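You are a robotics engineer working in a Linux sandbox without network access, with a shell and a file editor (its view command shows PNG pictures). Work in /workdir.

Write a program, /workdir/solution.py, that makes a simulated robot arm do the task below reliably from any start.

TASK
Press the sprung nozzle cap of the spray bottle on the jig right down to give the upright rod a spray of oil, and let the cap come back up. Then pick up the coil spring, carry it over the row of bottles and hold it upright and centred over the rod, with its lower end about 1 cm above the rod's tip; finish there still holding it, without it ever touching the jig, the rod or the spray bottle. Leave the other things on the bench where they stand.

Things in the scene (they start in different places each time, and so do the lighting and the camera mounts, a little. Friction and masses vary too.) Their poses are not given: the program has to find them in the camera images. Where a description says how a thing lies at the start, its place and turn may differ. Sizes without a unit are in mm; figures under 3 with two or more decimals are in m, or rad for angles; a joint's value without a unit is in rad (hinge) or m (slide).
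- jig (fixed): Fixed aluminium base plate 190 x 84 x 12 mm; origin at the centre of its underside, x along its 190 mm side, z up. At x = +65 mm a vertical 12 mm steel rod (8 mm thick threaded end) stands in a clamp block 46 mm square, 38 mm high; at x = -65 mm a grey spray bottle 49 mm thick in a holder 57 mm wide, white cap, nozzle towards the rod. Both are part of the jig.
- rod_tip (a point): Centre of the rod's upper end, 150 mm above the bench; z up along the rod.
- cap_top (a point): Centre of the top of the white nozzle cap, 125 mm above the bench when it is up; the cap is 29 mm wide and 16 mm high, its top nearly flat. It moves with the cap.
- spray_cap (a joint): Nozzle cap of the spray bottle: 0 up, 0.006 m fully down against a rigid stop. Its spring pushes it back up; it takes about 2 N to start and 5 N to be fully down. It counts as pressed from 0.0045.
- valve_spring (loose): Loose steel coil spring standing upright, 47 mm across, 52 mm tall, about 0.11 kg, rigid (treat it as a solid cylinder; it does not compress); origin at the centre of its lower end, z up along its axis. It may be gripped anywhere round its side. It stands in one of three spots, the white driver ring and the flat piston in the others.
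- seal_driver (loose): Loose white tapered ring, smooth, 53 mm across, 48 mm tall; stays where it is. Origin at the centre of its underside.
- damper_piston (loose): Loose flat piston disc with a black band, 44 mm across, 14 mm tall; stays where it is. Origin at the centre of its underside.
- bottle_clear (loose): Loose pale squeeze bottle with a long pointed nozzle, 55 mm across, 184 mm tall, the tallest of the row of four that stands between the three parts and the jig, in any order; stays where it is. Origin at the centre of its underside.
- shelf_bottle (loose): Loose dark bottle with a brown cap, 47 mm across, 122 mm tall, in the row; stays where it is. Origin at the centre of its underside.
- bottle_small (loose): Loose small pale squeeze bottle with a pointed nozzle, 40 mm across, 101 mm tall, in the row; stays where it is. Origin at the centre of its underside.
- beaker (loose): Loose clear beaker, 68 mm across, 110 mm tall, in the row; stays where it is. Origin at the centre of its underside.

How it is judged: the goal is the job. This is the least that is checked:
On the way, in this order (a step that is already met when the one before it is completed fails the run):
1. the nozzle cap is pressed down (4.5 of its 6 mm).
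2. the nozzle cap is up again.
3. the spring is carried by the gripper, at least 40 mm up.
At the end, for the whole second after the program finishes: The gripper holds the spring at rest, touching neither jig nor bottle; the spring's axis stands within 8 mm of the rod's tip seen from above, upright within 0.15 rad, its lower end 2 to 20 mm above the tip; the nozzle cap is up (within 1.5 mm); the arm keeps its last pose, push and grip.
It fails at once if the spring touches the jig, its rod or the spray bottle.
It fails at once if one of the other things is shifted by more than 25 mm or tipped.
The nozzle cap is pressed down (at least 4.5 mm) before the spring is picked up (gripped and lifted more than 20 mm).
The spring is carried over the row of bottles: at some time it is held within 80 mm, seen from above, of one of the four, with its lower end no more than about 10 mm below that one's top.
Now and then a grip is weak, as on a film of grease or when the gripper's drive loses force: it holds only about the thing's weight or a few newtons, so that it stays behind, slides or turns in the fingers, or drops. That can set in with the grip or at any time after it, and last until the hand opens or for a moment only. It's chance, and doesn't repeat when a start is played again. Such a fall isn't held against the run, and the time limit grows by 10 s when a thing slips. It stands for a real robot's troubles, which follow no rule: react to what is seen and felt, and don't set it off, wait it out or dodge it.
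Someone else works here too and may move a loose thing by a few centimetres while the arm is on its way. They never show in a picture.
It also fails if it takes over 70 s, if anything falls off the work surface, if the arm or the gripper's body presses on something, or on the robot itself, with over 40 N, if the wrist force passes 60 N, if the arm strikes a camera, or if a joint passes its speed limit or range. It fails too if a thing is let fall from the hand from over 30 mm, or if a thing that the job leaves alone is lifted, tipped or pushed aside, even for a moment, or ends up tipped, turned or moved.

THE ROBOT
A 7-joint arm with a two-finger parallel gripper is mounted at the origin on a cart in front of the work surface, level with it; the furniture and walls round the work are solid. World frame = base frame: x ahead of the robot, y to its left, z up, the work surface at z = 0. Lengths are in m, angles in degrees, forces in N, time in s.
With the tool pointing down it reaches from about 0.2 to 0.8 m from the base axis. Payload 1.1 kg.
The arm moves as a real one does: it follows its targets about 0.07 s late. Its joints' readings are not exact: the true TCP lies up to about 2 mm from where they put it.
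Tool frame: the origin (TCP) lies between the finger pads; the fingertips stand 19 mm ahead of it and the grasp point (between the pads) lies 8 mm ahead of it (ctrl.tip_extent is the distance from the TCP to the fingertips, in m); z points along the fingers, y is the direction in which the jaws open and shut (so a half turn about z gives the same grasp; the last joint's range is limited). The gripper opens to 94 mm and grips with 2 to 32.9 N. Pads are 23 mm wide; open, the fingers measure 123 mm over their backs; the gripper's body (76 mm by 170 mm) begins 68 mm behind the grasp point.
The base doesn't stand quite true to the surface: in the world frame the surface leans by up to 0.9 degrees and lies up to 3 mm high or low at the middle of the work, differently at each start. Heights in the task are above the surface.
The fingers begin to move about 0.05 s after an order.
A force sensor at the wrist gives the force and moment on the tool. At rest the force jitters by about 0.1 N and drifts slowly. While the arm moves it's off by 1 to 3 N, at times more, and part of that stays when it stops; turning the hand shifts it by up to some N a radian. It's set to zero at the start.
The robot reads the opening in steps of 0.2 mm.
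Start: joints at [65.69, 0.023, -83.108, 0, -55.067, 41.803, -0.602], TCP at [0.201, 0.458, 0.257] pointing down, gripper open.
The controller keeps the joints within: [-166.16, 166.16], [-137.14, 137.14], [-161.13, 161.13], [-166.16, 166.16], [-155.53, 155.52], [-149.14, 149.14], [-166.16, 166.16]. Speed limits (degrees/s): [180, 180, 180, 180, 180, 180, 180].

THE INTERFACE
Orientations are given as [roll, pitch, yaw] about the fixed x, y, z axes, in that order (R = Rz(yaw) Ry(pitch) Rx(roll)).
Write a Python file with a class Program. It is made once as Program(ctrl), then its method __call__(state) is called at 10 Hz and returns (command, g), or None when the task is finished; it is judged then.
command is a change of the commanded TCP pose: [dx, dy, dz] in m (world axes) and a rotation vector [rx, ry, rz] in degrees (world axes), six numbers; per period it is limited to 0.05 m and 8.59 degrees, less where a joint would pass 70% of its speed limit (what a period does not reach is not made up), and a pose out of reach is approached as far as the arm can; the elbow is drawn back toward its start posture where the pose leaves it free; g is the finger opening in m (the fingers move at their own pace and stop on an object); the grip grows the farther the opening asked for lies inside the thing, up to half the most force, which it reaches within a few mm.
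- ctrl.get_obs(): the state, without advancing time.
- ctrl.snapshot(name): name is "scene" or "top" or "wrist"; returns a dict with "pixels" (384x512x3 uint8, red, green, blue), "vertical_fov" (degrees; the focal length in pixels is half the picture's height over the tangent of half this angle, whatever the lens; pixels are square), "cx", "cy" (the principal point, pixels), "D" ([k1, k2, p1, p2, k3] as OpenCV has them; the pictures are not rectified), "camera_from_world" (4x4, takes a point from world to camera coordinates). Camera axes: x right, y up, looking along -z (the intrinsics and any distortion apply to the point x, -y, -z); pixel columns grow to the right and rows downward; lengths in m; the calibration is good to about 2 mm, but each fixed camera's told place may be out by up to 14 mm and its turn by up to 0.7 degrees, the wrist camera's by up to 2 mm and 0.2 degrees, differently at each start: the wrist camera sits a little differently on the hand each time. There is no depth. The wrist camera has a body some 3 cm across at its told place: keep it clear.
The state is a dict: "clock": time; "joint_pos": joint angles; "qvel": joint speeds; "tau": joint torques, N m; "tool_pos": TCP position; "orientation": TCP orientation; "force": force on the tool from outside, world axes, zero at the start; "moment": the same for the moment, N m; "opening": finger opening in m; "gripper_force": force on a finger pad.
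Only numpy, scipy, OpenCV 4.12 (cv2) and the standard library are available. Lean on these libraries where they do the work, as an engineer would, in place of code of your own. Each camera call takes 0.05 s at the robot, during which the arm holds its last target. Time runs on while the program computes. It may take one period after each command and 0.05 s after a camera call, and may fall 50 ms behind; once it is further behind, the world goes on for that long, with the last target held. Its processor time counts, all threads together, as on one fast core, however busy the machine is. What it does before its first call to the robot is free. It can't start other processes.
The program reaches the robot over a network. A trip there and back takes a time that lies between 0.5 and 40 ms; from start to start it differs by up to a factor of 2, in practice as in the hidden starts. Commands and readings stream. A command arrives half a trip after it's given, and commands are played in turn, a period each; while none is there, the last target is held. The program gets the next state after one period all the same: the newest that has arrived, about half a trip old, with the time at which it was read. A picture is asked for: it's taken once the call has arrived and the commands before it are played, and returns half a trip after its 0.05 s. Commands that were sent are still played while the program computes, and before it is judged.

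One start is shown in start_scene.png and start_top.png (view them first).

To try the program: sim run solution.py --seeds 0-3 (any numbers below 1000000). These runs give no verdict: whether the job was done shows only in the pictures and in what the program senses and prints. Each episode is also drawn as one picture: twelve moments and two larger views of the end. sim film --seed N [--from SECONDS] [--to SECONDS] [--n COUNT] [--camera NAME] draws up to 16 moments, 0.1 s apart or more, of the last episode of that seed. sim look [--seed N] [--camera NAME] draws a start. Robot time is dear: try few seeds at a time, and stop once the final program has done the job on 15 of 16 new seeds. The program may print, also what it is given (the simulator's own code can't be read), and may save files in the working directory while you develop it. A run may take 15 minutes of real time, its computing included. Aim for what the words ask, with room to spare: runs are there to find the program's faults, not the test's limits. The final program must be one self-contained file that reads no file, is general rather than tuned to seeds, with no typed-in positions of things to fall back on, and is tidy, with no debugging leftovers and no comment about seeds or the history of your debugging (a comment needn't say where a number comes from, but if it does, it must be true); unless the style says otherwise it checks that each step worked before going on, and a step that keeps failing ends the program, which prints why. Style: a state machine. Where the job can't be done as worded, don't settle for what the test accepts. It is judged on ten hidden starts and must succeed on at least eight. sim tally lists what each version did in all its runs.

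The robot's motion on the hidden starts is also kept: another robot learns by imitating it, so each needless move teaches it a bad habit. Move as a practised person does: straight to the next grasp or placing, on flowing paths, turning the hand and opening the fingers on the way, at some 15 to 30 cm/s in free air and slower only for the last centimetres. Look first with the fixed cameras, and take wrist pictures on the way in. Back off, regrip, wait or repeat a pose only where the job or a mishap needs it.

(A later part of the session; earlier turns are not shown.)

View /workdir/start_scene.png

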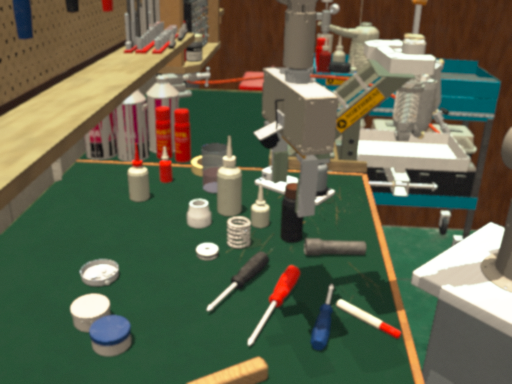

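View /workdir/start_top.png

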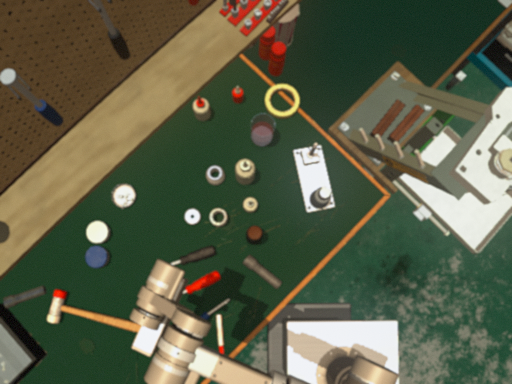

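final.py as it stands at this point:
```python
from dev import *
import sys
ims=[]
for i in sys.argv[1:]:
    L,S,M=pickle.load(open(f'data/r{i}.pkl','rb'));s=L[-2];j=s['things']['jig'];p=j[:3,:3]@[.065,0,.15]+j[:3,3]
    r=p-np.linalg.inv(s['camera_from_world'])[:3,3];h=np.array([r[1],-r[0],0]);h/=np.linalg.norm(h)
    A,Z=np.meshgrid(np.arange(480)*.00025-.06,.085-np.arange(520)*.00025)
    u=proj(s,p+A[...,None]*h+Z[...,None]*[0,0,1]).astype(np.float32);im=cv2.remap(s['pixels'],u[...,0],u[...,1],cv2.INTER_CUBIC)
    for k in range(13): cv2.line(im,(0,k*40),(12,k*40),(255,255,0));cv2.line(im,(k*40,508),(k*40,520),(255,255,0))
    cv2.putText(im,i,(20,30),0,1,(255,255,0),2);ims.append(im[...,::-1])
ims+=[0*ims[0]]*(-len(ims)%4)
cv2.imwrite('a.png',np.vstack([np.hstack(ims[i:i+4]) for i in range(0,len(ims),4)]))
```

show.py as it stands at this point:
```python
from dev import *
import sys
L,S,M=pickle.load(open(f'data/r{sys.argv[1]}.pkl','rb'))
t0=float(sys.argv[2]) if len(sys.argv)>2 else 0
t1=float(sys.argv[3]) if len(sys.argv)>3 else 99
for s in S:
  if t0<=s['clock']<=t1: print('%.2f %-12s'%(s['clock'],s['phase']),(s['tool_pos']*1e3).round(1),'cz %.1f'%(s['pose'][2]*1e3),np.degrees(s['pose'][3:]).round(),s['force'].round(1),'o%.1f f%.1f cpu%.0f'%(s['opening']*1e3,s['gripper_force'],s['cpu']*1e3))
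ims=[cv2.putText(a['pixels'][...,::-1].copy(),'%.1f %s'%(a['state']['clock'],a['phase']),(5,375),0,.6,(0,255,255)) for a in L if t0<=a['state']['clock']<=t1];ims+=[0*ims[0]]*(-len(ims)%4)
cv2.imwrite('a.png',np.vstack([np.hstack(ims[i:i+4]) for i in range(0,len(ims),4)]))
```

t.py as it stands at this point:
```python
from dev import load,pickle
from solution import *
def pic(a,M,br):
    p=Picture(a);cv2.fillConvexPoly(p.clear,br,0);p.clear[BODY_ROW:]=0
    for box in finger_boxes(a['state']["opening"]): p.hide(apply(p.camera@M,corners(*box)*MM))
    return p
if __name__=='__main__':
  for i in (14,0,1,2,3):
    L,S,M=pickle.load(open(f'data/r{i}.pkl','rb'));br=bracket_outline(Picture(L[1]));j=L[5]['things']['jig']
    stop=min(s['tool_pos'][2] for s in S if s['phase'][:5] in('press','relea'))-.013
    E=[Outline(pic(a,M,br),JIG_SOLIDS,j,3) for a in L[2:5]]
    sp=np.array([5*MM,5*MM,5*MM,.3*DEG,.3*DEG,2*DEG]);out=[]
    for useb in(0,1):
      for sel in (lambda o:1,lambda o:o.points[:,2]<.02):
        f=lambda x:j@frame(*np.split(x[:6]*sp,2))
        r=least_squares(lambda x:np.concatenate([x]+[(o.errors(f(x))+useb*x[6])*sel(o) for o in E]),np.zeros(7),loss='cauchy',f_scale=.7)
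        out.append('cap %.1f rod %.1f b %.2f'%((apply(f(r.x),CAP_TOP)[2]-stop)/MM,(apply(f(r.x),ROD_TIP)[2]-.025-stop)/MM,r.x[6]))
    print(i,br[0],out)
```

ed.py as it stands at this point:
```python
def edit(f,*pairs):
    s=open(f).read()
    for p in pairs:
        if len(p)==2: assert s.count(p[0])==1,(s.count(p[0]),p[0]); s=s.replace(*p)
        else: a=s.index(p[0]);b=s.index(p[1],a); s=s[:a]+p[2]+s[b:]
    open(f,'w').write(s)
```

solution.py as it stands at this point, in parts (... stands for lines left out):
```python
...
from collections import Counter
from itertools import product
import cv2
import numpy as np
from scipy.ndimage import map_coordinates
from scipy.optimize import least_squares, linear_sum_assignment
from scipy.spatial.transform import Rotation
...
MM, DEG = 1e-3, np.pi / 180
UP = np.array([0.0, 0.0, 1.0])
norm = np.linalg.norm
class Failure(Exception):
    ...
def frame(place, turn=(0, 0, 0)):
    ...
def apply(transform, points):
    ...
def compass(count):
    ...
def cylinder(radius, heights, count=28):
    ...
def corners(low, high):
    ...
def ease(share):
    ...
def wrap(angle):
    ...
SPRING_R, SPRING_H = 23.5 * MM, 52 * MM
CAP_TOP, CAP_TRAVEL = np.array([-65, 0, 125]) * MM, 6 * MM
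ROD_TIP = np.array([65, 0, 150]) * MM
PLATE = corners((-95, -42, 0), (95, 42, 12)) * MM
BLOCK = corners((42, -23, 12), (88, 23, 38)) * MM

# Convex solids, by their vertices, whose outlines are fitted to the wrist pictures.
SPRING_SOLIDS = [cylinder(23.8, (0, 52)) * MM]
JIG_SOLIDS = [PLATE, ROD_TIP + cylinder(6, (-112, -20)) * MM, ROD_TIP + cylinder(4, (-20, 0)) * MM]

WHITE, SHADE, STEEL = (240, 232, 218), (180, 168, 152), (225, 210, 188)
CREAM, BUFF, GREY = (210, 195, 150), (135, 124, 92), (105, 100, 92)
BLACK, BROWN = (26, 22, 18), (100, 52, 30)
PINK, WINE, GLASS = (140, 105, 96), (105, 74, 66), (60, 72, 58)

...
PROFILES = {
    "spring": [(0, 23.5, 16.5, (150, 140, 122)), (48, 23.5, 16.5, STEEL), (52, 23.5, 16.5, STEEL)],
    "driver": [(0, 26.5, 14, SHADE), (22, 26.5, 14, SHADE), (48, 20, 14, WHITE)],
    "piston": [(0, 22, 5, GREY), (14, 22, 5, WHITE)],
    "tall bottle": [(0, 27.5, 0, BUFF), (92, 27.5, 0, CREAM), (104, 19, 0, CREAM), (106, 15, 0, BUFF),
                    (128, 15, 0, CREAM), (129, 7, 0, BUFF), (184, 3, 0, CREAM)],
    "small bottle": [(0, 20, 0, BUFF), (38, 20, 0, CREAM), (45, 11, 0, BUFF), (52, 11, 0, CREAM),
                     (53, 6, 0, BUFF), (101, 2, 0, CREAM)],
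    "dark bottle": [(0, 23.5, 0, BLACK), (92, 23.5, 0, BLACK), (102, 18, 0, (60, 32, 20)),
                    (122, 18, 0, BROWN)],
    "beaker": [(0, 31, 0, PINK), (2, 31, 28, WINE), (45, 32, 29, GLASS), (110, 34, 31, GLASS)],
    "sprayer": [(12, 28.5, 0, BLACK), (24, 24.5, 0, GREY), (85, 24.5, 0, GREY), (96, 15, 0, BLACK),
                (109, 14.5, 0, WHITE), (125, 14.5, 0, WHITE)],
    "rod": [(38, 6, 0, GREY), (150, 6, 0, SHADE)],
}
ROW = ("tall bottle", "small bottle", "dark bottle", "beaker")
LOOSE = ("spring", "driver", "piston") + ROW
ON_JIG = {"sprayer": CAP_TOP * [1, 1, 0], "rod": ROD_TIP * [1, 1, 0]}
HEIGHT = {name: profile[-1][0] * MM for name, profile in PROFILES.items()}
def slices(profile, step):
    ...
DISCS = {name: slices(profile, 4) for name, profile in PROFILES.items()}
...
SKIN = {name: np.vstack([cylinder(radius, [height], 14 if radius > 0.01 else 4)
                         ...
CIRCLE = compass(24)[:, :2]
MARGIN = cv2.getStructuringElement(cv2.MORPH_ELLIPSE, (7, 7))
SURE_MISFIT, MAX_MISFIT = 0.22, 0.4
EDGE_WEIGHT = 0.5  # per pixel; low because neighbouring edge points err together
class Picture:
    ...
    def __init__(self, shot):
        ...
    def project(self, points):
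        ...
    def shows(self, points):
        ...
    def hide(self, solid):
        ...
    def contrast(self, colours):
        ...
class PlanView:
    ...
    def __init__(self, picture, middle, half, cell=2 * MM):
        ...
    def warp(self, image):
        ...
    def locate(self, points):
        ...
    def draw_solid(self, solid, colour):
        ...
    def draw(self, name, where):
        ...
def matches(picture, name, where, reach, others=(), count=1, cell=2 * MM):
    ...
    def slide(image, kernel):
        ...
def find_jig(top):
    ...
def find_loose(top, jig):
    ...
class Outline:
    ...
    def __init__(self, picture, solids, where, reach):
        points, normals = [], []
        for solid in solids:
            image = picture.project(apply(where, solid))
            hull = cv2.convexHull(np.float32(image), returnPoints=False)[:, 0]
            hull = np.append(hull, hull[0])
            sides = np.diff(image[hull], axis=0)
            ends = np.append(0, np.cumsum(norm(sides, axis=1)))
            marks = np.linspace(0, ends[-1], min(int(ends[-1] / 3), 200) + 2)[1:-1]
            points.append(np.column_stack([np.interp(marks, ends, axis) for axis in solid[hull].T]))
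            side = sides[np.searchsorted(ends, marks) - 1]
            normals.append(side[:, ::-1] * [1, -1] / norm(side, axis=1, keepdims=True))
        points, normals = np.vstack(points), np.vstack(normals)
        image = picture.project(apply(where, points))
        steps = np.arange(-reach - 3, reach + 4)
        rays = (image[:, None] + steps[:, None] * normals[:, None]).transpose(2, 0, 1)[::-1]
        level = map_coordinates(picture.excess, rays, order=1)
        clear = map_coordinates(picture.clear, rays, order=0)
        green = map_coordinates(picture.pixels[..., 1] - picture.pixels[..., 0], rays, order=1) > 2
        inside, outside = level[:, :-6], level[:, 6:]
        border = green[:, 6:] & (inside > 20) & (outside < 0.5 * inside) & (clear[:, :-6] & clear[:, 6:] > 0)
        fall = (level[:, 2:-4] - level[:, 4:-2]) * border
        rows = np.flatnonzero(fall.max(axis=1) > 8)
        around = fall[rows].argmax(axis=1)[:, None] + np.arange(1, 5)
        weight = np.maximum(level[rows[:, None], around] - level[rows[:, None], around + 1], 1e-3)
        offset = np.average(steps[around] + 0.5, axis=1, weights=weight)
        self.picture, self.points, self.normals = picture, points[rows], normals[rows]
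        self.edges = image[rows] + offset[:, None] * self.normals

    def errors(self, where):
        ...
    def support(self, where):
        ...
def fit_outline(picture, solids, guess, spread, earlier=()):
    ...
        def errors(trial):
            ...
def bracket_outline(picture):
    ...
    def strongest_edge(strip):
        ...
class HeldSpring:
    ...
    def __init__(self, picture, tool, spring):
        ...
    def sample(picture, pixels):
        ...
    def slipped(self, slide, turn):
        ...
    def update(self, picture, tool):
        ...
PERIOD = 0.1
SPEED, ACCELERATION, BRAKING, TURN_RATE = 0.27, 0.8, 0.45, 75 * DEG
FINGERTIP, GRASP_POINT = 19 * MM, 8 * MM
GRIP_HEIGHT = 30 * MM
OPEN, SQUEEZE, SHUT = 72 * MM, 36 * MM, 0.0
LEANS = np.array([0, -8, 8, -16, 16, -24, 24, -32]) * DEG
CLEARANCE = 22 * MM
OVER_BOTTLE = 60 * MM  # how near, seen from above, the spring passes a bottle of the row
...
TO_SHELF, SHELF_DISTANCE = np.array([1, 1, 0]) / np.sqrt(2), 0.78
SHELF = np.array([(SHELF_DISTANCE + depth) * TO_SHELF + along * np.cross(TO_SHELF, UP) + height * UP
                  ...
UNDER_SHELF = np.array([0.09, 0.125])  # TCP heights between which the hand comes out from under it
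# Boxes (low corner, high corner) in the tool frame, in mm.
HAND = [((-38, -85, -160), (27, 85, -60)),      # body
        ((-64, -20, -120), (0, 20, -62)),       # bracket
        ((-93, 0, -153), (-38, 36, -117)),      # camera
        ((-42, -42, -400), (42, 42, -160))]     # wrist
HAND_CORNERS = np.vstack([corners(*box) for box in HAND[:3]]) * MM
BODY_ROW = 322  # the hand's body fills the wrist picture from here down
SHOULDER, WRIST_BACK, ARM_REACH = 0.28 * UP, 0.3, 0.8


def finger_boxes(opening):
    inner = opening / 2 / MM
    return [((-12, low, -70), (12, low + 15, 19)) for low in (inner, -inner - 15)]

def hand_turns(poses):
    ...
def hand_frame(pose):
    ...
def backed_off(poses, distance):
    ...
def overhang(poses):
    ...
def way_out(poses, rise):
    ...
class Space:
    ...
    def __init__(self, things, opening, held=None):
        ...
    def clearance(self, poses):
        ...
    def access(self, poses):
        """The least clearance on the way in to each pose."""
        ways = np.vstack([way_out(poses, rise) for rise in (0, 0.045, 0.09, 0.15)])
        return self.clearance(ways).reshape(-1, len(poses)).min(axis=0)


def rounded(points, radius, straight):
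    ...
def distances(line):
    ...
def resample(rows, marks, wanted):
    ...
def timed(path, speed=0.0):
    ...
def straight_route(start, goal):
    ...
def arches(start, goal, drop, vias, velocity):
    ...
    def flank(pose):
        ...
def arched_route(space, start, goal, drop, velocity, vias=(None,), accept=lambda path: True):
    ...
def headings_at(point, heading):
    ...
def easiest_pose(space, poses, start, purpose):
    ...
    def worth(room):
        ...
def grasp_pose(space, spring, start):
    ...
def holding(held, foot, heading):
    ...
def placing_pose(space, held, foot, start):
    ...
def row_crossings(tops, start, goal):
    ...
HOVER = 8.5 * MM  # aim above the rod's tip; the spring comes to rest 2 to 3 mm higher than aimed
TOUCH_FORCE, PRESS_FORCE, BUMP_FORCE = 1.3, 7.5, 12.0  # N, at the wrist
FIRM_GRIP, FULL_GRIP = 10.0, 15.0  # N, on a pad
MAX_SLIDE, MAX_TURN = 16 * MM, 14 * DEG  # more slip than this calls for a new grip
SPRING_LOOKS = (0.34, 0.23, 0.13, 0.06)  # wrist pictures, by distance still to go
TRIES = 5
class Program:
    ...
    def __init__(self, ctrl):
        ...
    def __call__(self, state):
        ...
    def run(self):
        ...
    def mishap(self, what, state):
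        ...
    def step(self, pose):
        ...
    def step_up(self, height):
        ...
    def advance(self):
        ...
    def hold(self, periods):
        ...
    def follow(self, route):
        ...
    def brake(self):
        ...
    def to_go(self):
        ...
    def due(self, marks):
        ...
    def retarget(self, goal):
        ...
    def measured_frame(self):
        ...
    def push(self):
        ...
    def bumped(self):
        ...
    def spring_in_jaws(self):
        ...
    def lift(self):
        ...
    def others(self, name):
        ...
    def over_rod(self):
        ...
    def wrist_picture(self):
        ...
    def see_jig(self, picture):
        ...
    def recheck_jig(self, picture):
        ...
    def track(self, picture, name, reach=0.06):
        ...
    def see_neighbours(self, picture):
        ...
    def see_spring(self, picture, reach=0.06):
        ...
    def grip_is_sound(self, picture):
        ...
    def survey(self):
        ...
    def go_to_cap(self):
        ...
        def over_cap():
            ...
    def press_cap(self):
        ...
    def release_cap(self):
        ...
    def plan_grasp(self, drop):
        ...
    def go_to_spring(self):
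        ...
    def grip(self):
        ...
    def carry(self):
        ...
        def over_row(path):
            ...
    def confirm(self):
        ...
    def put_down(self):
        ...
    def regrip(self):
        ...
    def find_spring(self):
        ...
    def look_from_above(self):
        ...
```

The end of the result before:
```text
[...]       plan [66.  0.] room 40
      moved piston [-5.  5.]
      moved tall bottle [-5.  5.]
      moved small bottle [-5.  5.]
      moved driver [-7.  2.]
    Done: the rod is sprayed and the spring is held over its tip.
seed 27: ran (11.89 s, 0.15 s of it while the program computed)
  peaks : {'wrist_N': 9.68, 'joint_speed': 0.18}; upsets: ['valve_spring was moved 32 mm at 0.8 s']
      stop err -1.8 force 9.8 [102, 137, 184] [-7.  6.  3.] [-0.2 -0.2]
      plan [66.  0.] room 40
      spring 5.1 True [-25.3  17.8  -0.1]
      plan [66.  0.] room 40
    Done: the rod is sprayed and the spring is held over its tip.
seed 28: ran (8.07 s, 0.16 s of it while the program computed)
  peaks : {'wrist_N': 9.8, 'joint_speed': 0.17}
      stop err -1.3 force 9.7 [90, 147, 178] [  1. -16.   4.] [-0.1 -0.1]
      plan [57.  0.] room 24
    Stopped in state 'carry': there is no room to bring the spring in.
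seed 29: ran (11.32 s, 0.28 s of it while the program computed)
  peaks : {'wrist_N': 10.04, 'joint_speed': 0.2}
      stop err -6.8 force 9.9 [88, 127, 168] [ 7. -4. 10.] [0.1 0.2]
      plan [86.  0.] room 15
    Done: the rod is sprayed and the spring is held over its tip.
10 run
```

```bash
cd /workdir; python3 final.py 20 21 22 23 24 25 26 27 29; cp a.png b.png; python3 show.py 28 >/dev/null; cat > t4.py <<'E'
from t import *
L,S,M=pickle.load(open('data/r28.pkl','rb'));T=L[-1]['things'];h=L[-1]['held'][0]
rod=apply(T['jig'],ROD_TIP);print(rod,{n:w[:2,3].round(3) for n,w in T.items()})
p=holding(h,rod+.0085*UP,57*DEG);sp=Space([x for x in T.items() if x[0]!='spring'],.047,h)
print([sp.clearance(way_out(p,r)) for r in (0,.045,.09,.15)])
import glob
D=[]
for f in glob.glob('data/r[0-9]*.pkl'):
    for s in pickle.load(open(f,'rb'))[1]:
        z=Rotation.from_euler('xyz',s['orientation'],degrees=True).apply(UP);D.append((norm(s['tool_pos']-.3*z-SHOULDER),*s['joint_pos']))
D=np.array(sorted(D));print(D[[-1,-10,-30,-100,-300]].round(3))
E
python3 t4.py
```

View /workdir/b.png

```text
[0.686  0.1869 0.1541] {'spring': array([0.522, 0.389]), 'driver': array([0.61 , 0.403]), 'piston': array([0.415, 0.349]), 'tall bottle': array([0.426, 0.223]), 'small bottle': array([0.522, 0.125]), 'dark bottle': array([0.487, 0.299]), 'beaker': array([0.699, 0.308]), 'jig': array([0.625, 0.208])}
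[array([0.0085]), array([0.04]), array([0.0231]), array([-0.0029])]
[[  0.761  19.593  36.229 -43.355   0.006 -41.11   59.191 -42.594]
 [  0.731  14.811  31.691 -51.817   0.002 -42.24   54.02  -46.974]
 [  0.725  14.777  31.691 -53.581   0.005 -42.18   52.612 -47.035]
 [  0.706  39.638  36.655 -60.595   0.004 -38.78   43.656 -89.43 ]
 [  0.68   36.857  35.699 -67.828   5.578 -35.673  35.103 -42.716]]
```

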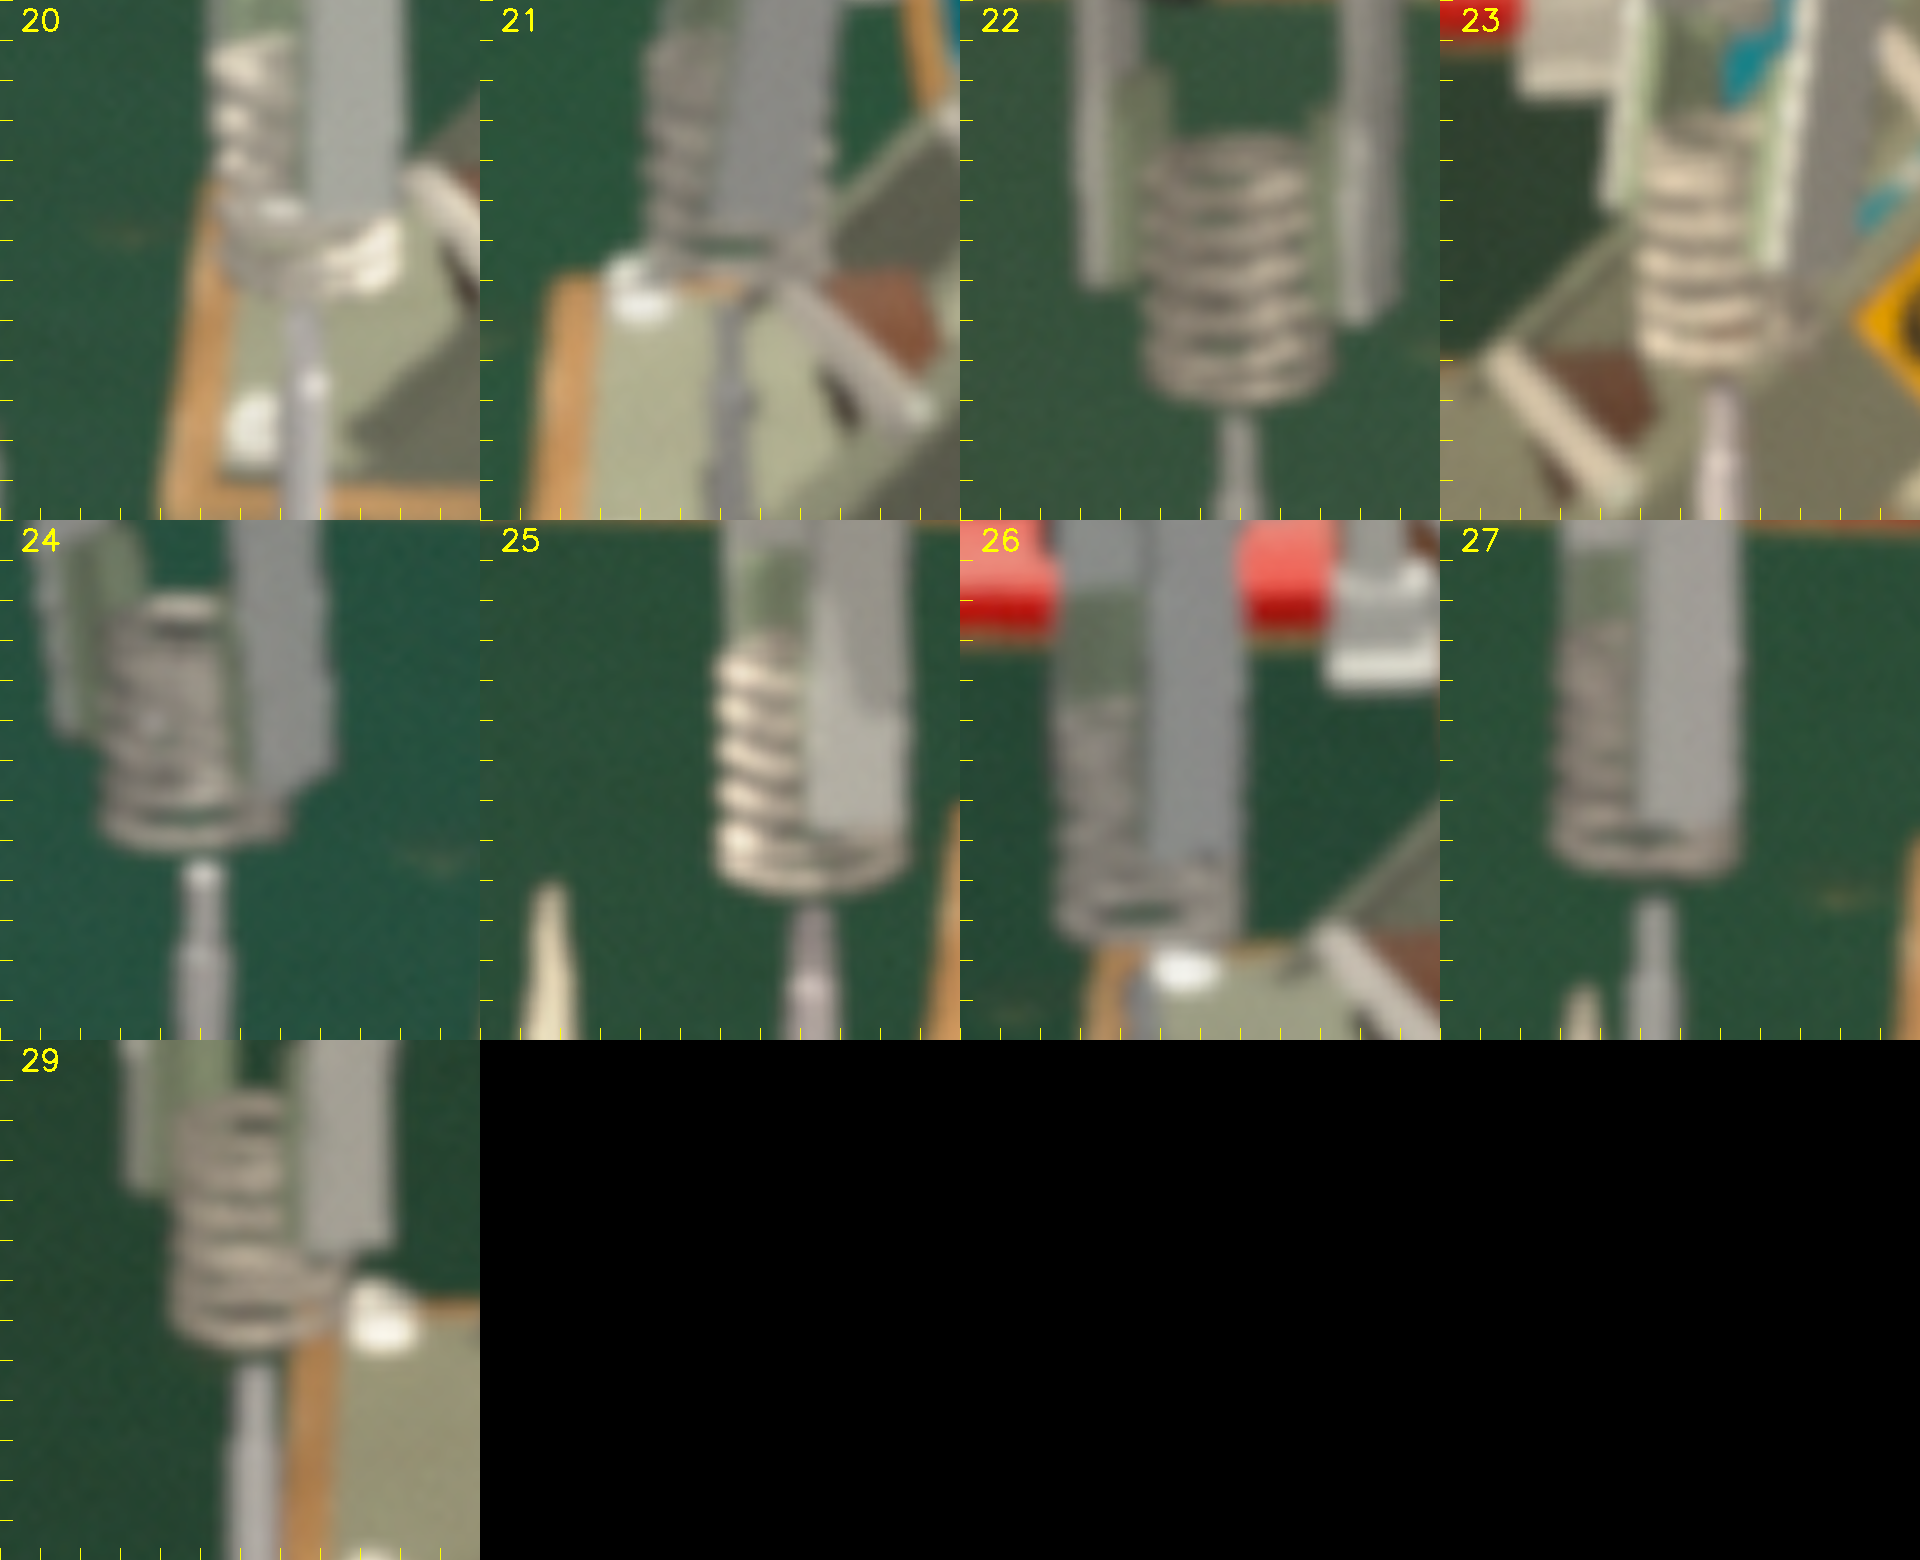

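```bash
cd /workdir; cat > t4.py <<'E'
from t import *
ims=[]
for i in (3,5,6,10,12,13,20,21,22,23,24,25,26,27,28,29):
    L,S,M=pickle.load(open(f'data/r{i}.pkl','rb'));br=bracket_outline(Picture(L[1]));j=L[5]['things']['jig'];spr=L[-1]['things']['spring']
    stop=min(s['tool_pos'][2] for s in S if s['phase'][:5] in('press','relea'))-.013-.125
    P=[pic(a,M,br) for a in L[2:5]];E=[Outline(p,JIG_SOLIDS,j,3) for p in P]
    sv=[(fit_outline(p,JIG_SOLIDS,j,np.array([.02,.02,.02,0,0,.03]))[0][2,3]-stop)/MM for p in P]
    ES=[Outline(pic(a,M,br),SPRING_SOLIDS,spr,4) for a in L if a['phase'] in('go_to_spring','grip')];ES=[o for o in ES if o.support(spr)>20]
    r=least_squares(lambda x:np.concatenate([o.errors(frame(x*MM)@spr) for o in ES]),np.zeros(3),loss='cauchy')
    print(i,'touch %.1f'%(stop/MM),'jig-touch %.1f'%((j[2,3]-stop)/MM),np.round(sv,1),'spring used %.1f free %.1f'%((spr[2,3]-stop)/MM,(spr[2,3]-stop)/MM+r.x[2]),len(ES),br[0])
    if i in(26,29,28):
      for o in E:
        im=cv2.resize(np.uint8(o.picture.pixels)[60:260,212:],None,fx=2.2,fy=2.2,interpolation=cv2.INTER_CUBIC)
        for e in o.edges: cv2.circle(im,tuple(((e+.5-[212,60])*2.2).astype(int)),1,(255,0,0),-1)
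        for sol in JIG_SOLIDS+[CAP_TOP+cylinder(.0145,[0])]:
          for e in o.picture.project(apply(j,sol)): cv2.circle(im,tuple(((e+.5-[212,60])*2.2).astype(int)),1,(0,255,255),-1)
        ims.append(im[...,::-1])
cv2.imwrite('a.png',np.vstack([np.hstack(ims[i:i+3]) for i in(0,3,6)]))
E
python3 t4.py
```

View /workdir/a.png

```text
3 touch -4.7 jig-touch 4.8 [0.2 4.1 3.7] spring used 4.1 free 0.3 3 [281 210]
5 touch -3.2 jig-touch 1.4 [-2.4 -0.2  1.2] spring used 1.7 free 0.7 4 [283 202]
6 touch 1.8 jig-touch 2.3 [-1.3  1.3  2.1] spring used 2.0 free 3.7 5 [285 212]
10 touch 0.4 jig-touch 0.6 [-2.8 -1.   0.6] spring used 2.2 free 2.6 5 [274 214]
12 touch 1.5 jig-touch 4.9 [2.5 3.9 4.9] spring used 1.8 free 0.1 5 [281 209]
13 touch -1.0 jig-touch 2.6 [-1.2  1.   2.3] spring used 1.9 free -0.3 2 [285 213]
20 touch 1.2 jig-touch 4.7 [4.3 5.  4. ] spring used 2.2 free -2.8 4 [281 210]
21 touch 2.8 jig-touch 1.8 [-1.2  1.   1.3] spring used -0.6 free -3.5 4 [280 208]
22 touch -1.3 jig-touch 1.3 [-1.2  0.9  0.9] spring used -0.5 free -2.6 3 [281 213]
23 touch 4.1 jig-touch 6.1 [5.1 5.9 5.7] spring used 4.9 free -3.4 3 [282 214]
24 touch -0.8 jig-touch 2.1 [-2.7  1.8  1.9] spring used 1.5 free 2.1 5 [273 201]
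25 touch 0.6 jig-touch 1.6 [-2.3  0.8  2.1] spring used 0.5 free 0.2 4 [274 215]
26 touch -1.5 jig-touch 8.8 [ 4.4 12.6  2.5] spring used 7.4 free 6.7 4 [279 218]
27 touch 1.2 jig-touch 2.0 [1.8 1.3 1.5] spring used 0.7 free 0.3 4 [285 209]
28 touch 2.6 jig-touch 1.4 [-2.   1.6  1.6] spring used -1.4 free -0.8 5 [275 205]
29 touch 2.8 jig-touch 6.7 [3.  8.1 4.9] spring used 5.4 free -0.5 3 [281 217]
```

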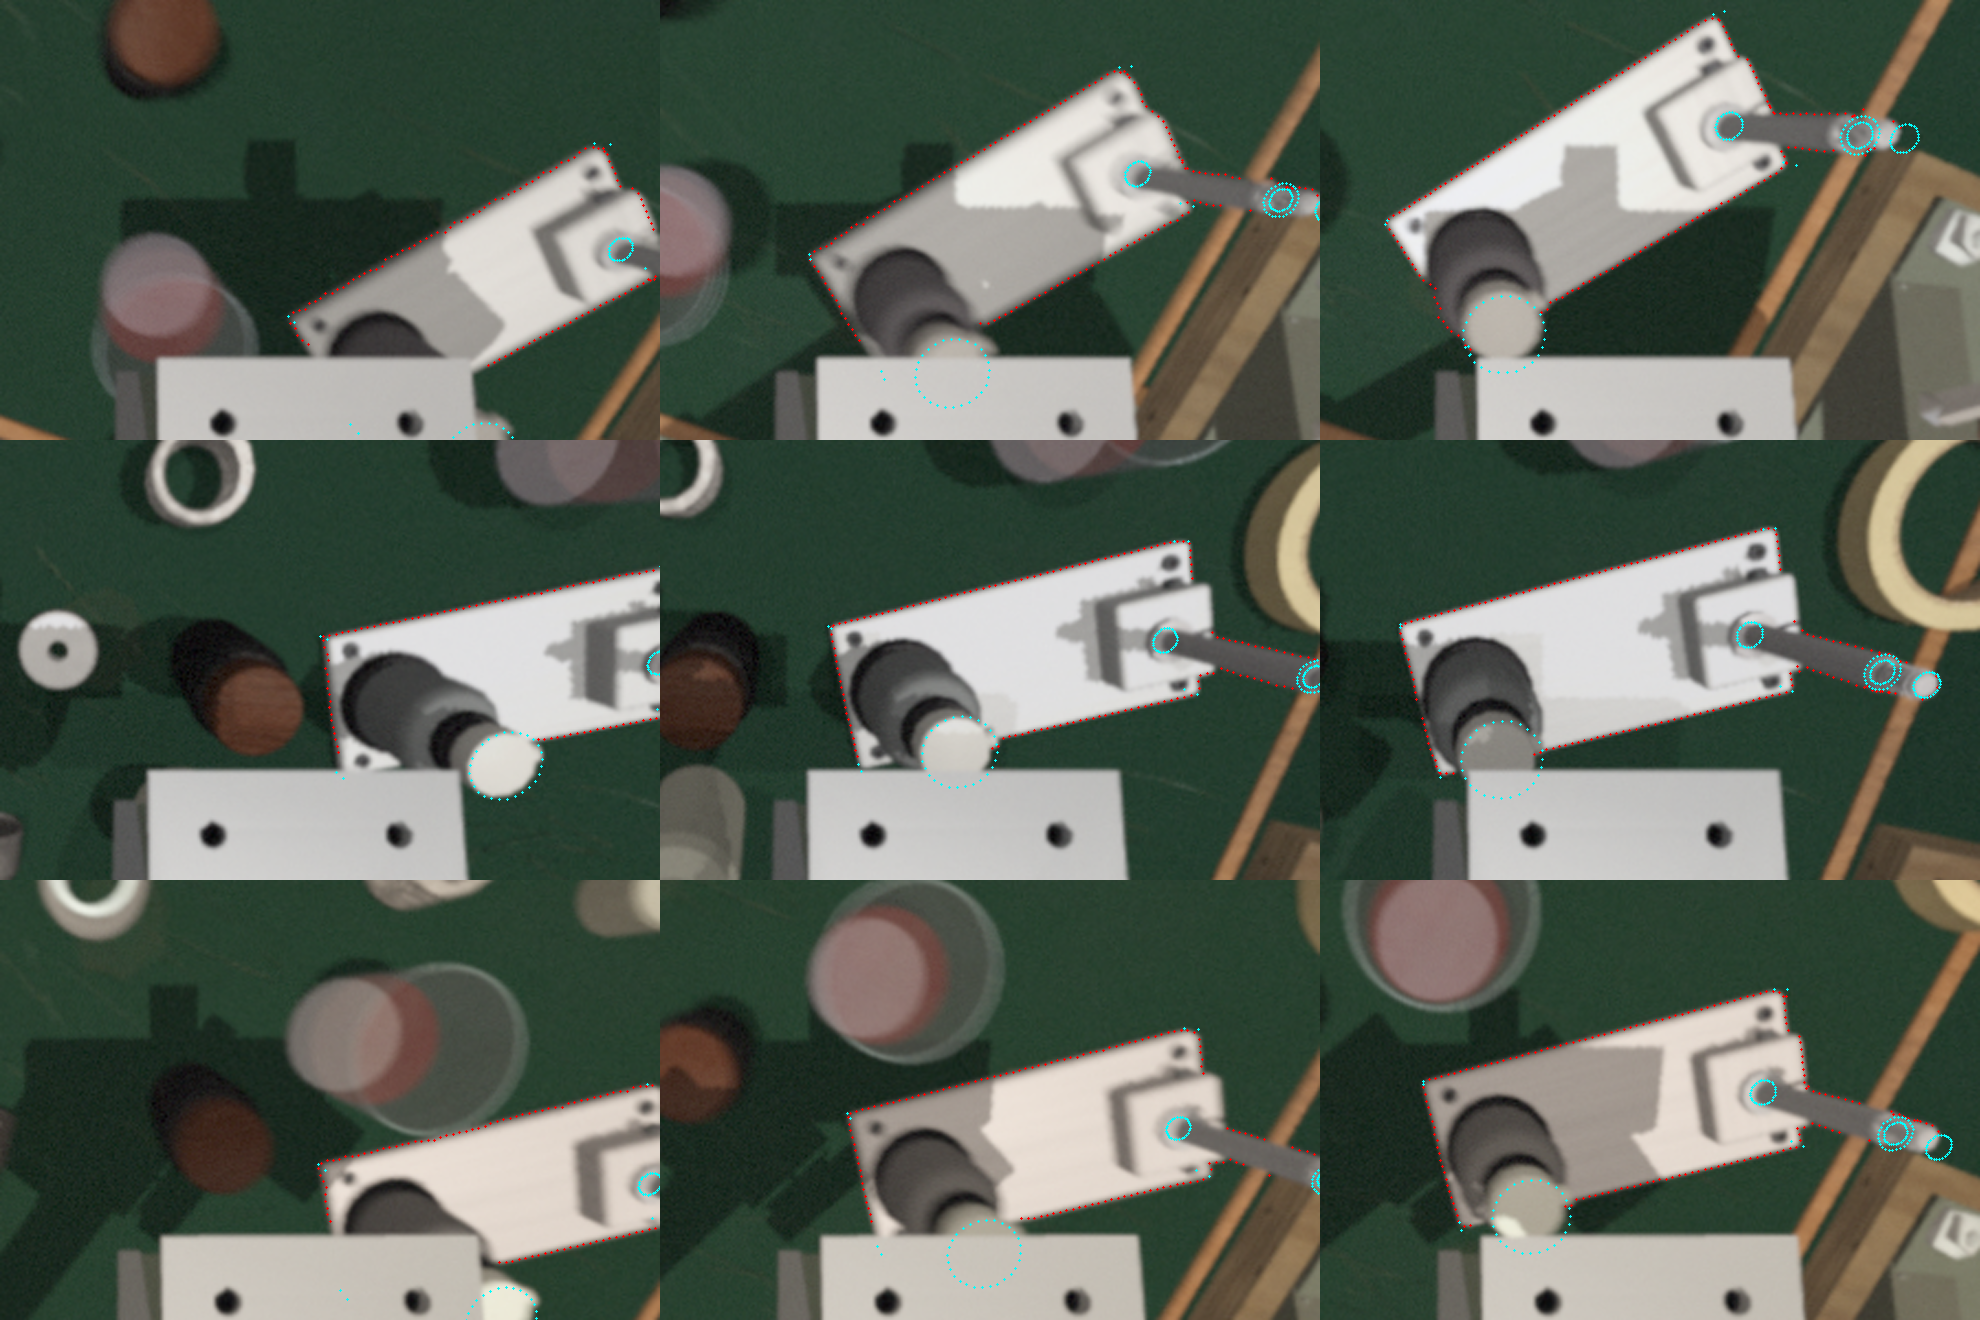

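```bash
cd /workdir; python3 - <<'E'
from ed import edit
edit('p1.py',("JIG_SOLIDS = [PLATE, ROD_TIP + cylinder(6, (-112, -20)) * MM, ROD_TIP + cylinder(4, (-20, 0)) * MM]",
"JIG_SOLIDS = [PLATE, BLOCK, CAP_TOP + cylinder(24.5, (-105, -45)) * MM,\n              ROD_TIP + cylinder(6, (-112, -20)) * MM, ROD_TIP + cylinder(4, (-20, 0)) * MM]"),
("        points, normals = [], []\n","        points, normals, hulls = [], [], []\n"),
("            hull = np.append(hull, hull[0])\n","            hulls.append(np.float32(image[hull]))\n            hull = np.append(hull, hull[0])\n"),
("        steps = np.arange(-reach - 3, reach + 4)\n","""        covered = [any(cv2.pointPolygonTest(hull, beyond, False) > 0 for hull in hulls)
                   for beyond in (image + 1.5 * normals).tolist()]
        steps = np.arange(-reach - 3, reach + 4)
"""),
("np.flatnonzero(fall.max(axis=1) > 8)","np.flatnonzero((fall.max(axis=1) > 8) & ~np.array(covered, bool))"))
edit('p2.py',("        ways = np.vstack([way_out(poses, rise) for rise in (0, 0.045, 0.09, 0.15)])","        ways = np.vstack([way_out(poses, (0.23 - poses[:, 2:3]).clip(0, rise)) for rise in (0, 0.045, 0.09, 0.15)])"),
("0.28 * UP, 0.3, 0.8","0.28 * UP, 0.3, 0.81"))
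E
cat p1.py p2.py p3.py > solution.py
cat > t4.py <<'E'
from t import *
import time
for i in (0,1,2,14,3,5,6,10,12,13,20,21,22,23,24,25,26,27,28,29):
    L,S,M=pickle.load(open(f'data/r{i}.pkl','rb'));br=bracket_outline(Picture(L[1]))
    stop=min(s['tool_pos'][2] for s in S if s['phase'][:5] in('press','relea'))-.013-.125
    P=Program(None);P.things=dict(L[2]['things']);o=[]
    for a in L[2:5]: p=pic(a,M,br);t=time.time();P.see_jig(p);o.append((P.things['jig'][2,3]-stop)/MM)
    print(i,np.round(o,1),(apply(P.things['jig']-L[-1]['things']['jig'],ROD_TIP)/MM).round(1),'%.3f'%(time.time()-t))
E
OMP_NUM_THREADS=1 python3 t4.py
```

```text
0 [-0.4  1.1  2.4] [-0.   0.5 -0.1] 0.025
1 [-0.8 -0.1  0.8] [-1.6 -0.   0.2] 0.029
2 [1.2 1.4 3. ] [-4.1 -0.4  2.1] 0.025
14 [-2.3  1.6  2.4] [ 0.2 -0.4  0.9] 0.027
3 [3.3 4.4 4.8] [-0.  -1.2 -0.1] 0.025
5 [-0.3 -0.7  1.4] [ 0.2 -1.2 -0.1] 0.025
6 [-1.8 -0.4  2.2] [ 0.9  0.6 -0. ] 0.028
10 [-2.1 -1.1  0.6] [-0.6  0.2 -0. ] 0.027
12 [0.9 2.7 4.6] [-0.1 -0.1 -0.3] 0.026
13 [-0.3  0.9  2.5] [ 0.1 -0.7 -0.1] 0.046
20 [1.  3.9 4.4] [-0.3  0.1 -0.4] 0.051
21 [-1.7  1.1  2. ] [0.1 0.2 0.2] 0.042
22 [-0.5 -0.2  1.1] [ 0.3 -1.  -0.2] 0.043
23 [-0.3  4.2  5.6] [-0.6 -0.4 -0.5] 0.042
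24 [-0.6  1.   2. ] [ 0.9  0.1 -0.2] 0.045
25 [-2.  -0.4  1.5] [ 0.2  0.1 -0.1] 0.048
26 [3.1 6.7 7.6] [ 0.1 -0.5 -1.3] 0.033
27 [0.7 1.5 2.3] [0.  0.  0.3] 0.050
28 [-2.9  0.4  1.5] [ 0.  -0.1  0.1] 0.048
29 [-1.1  4.1  6.4] [-0.4  0.1 -0.3] 0.062
```

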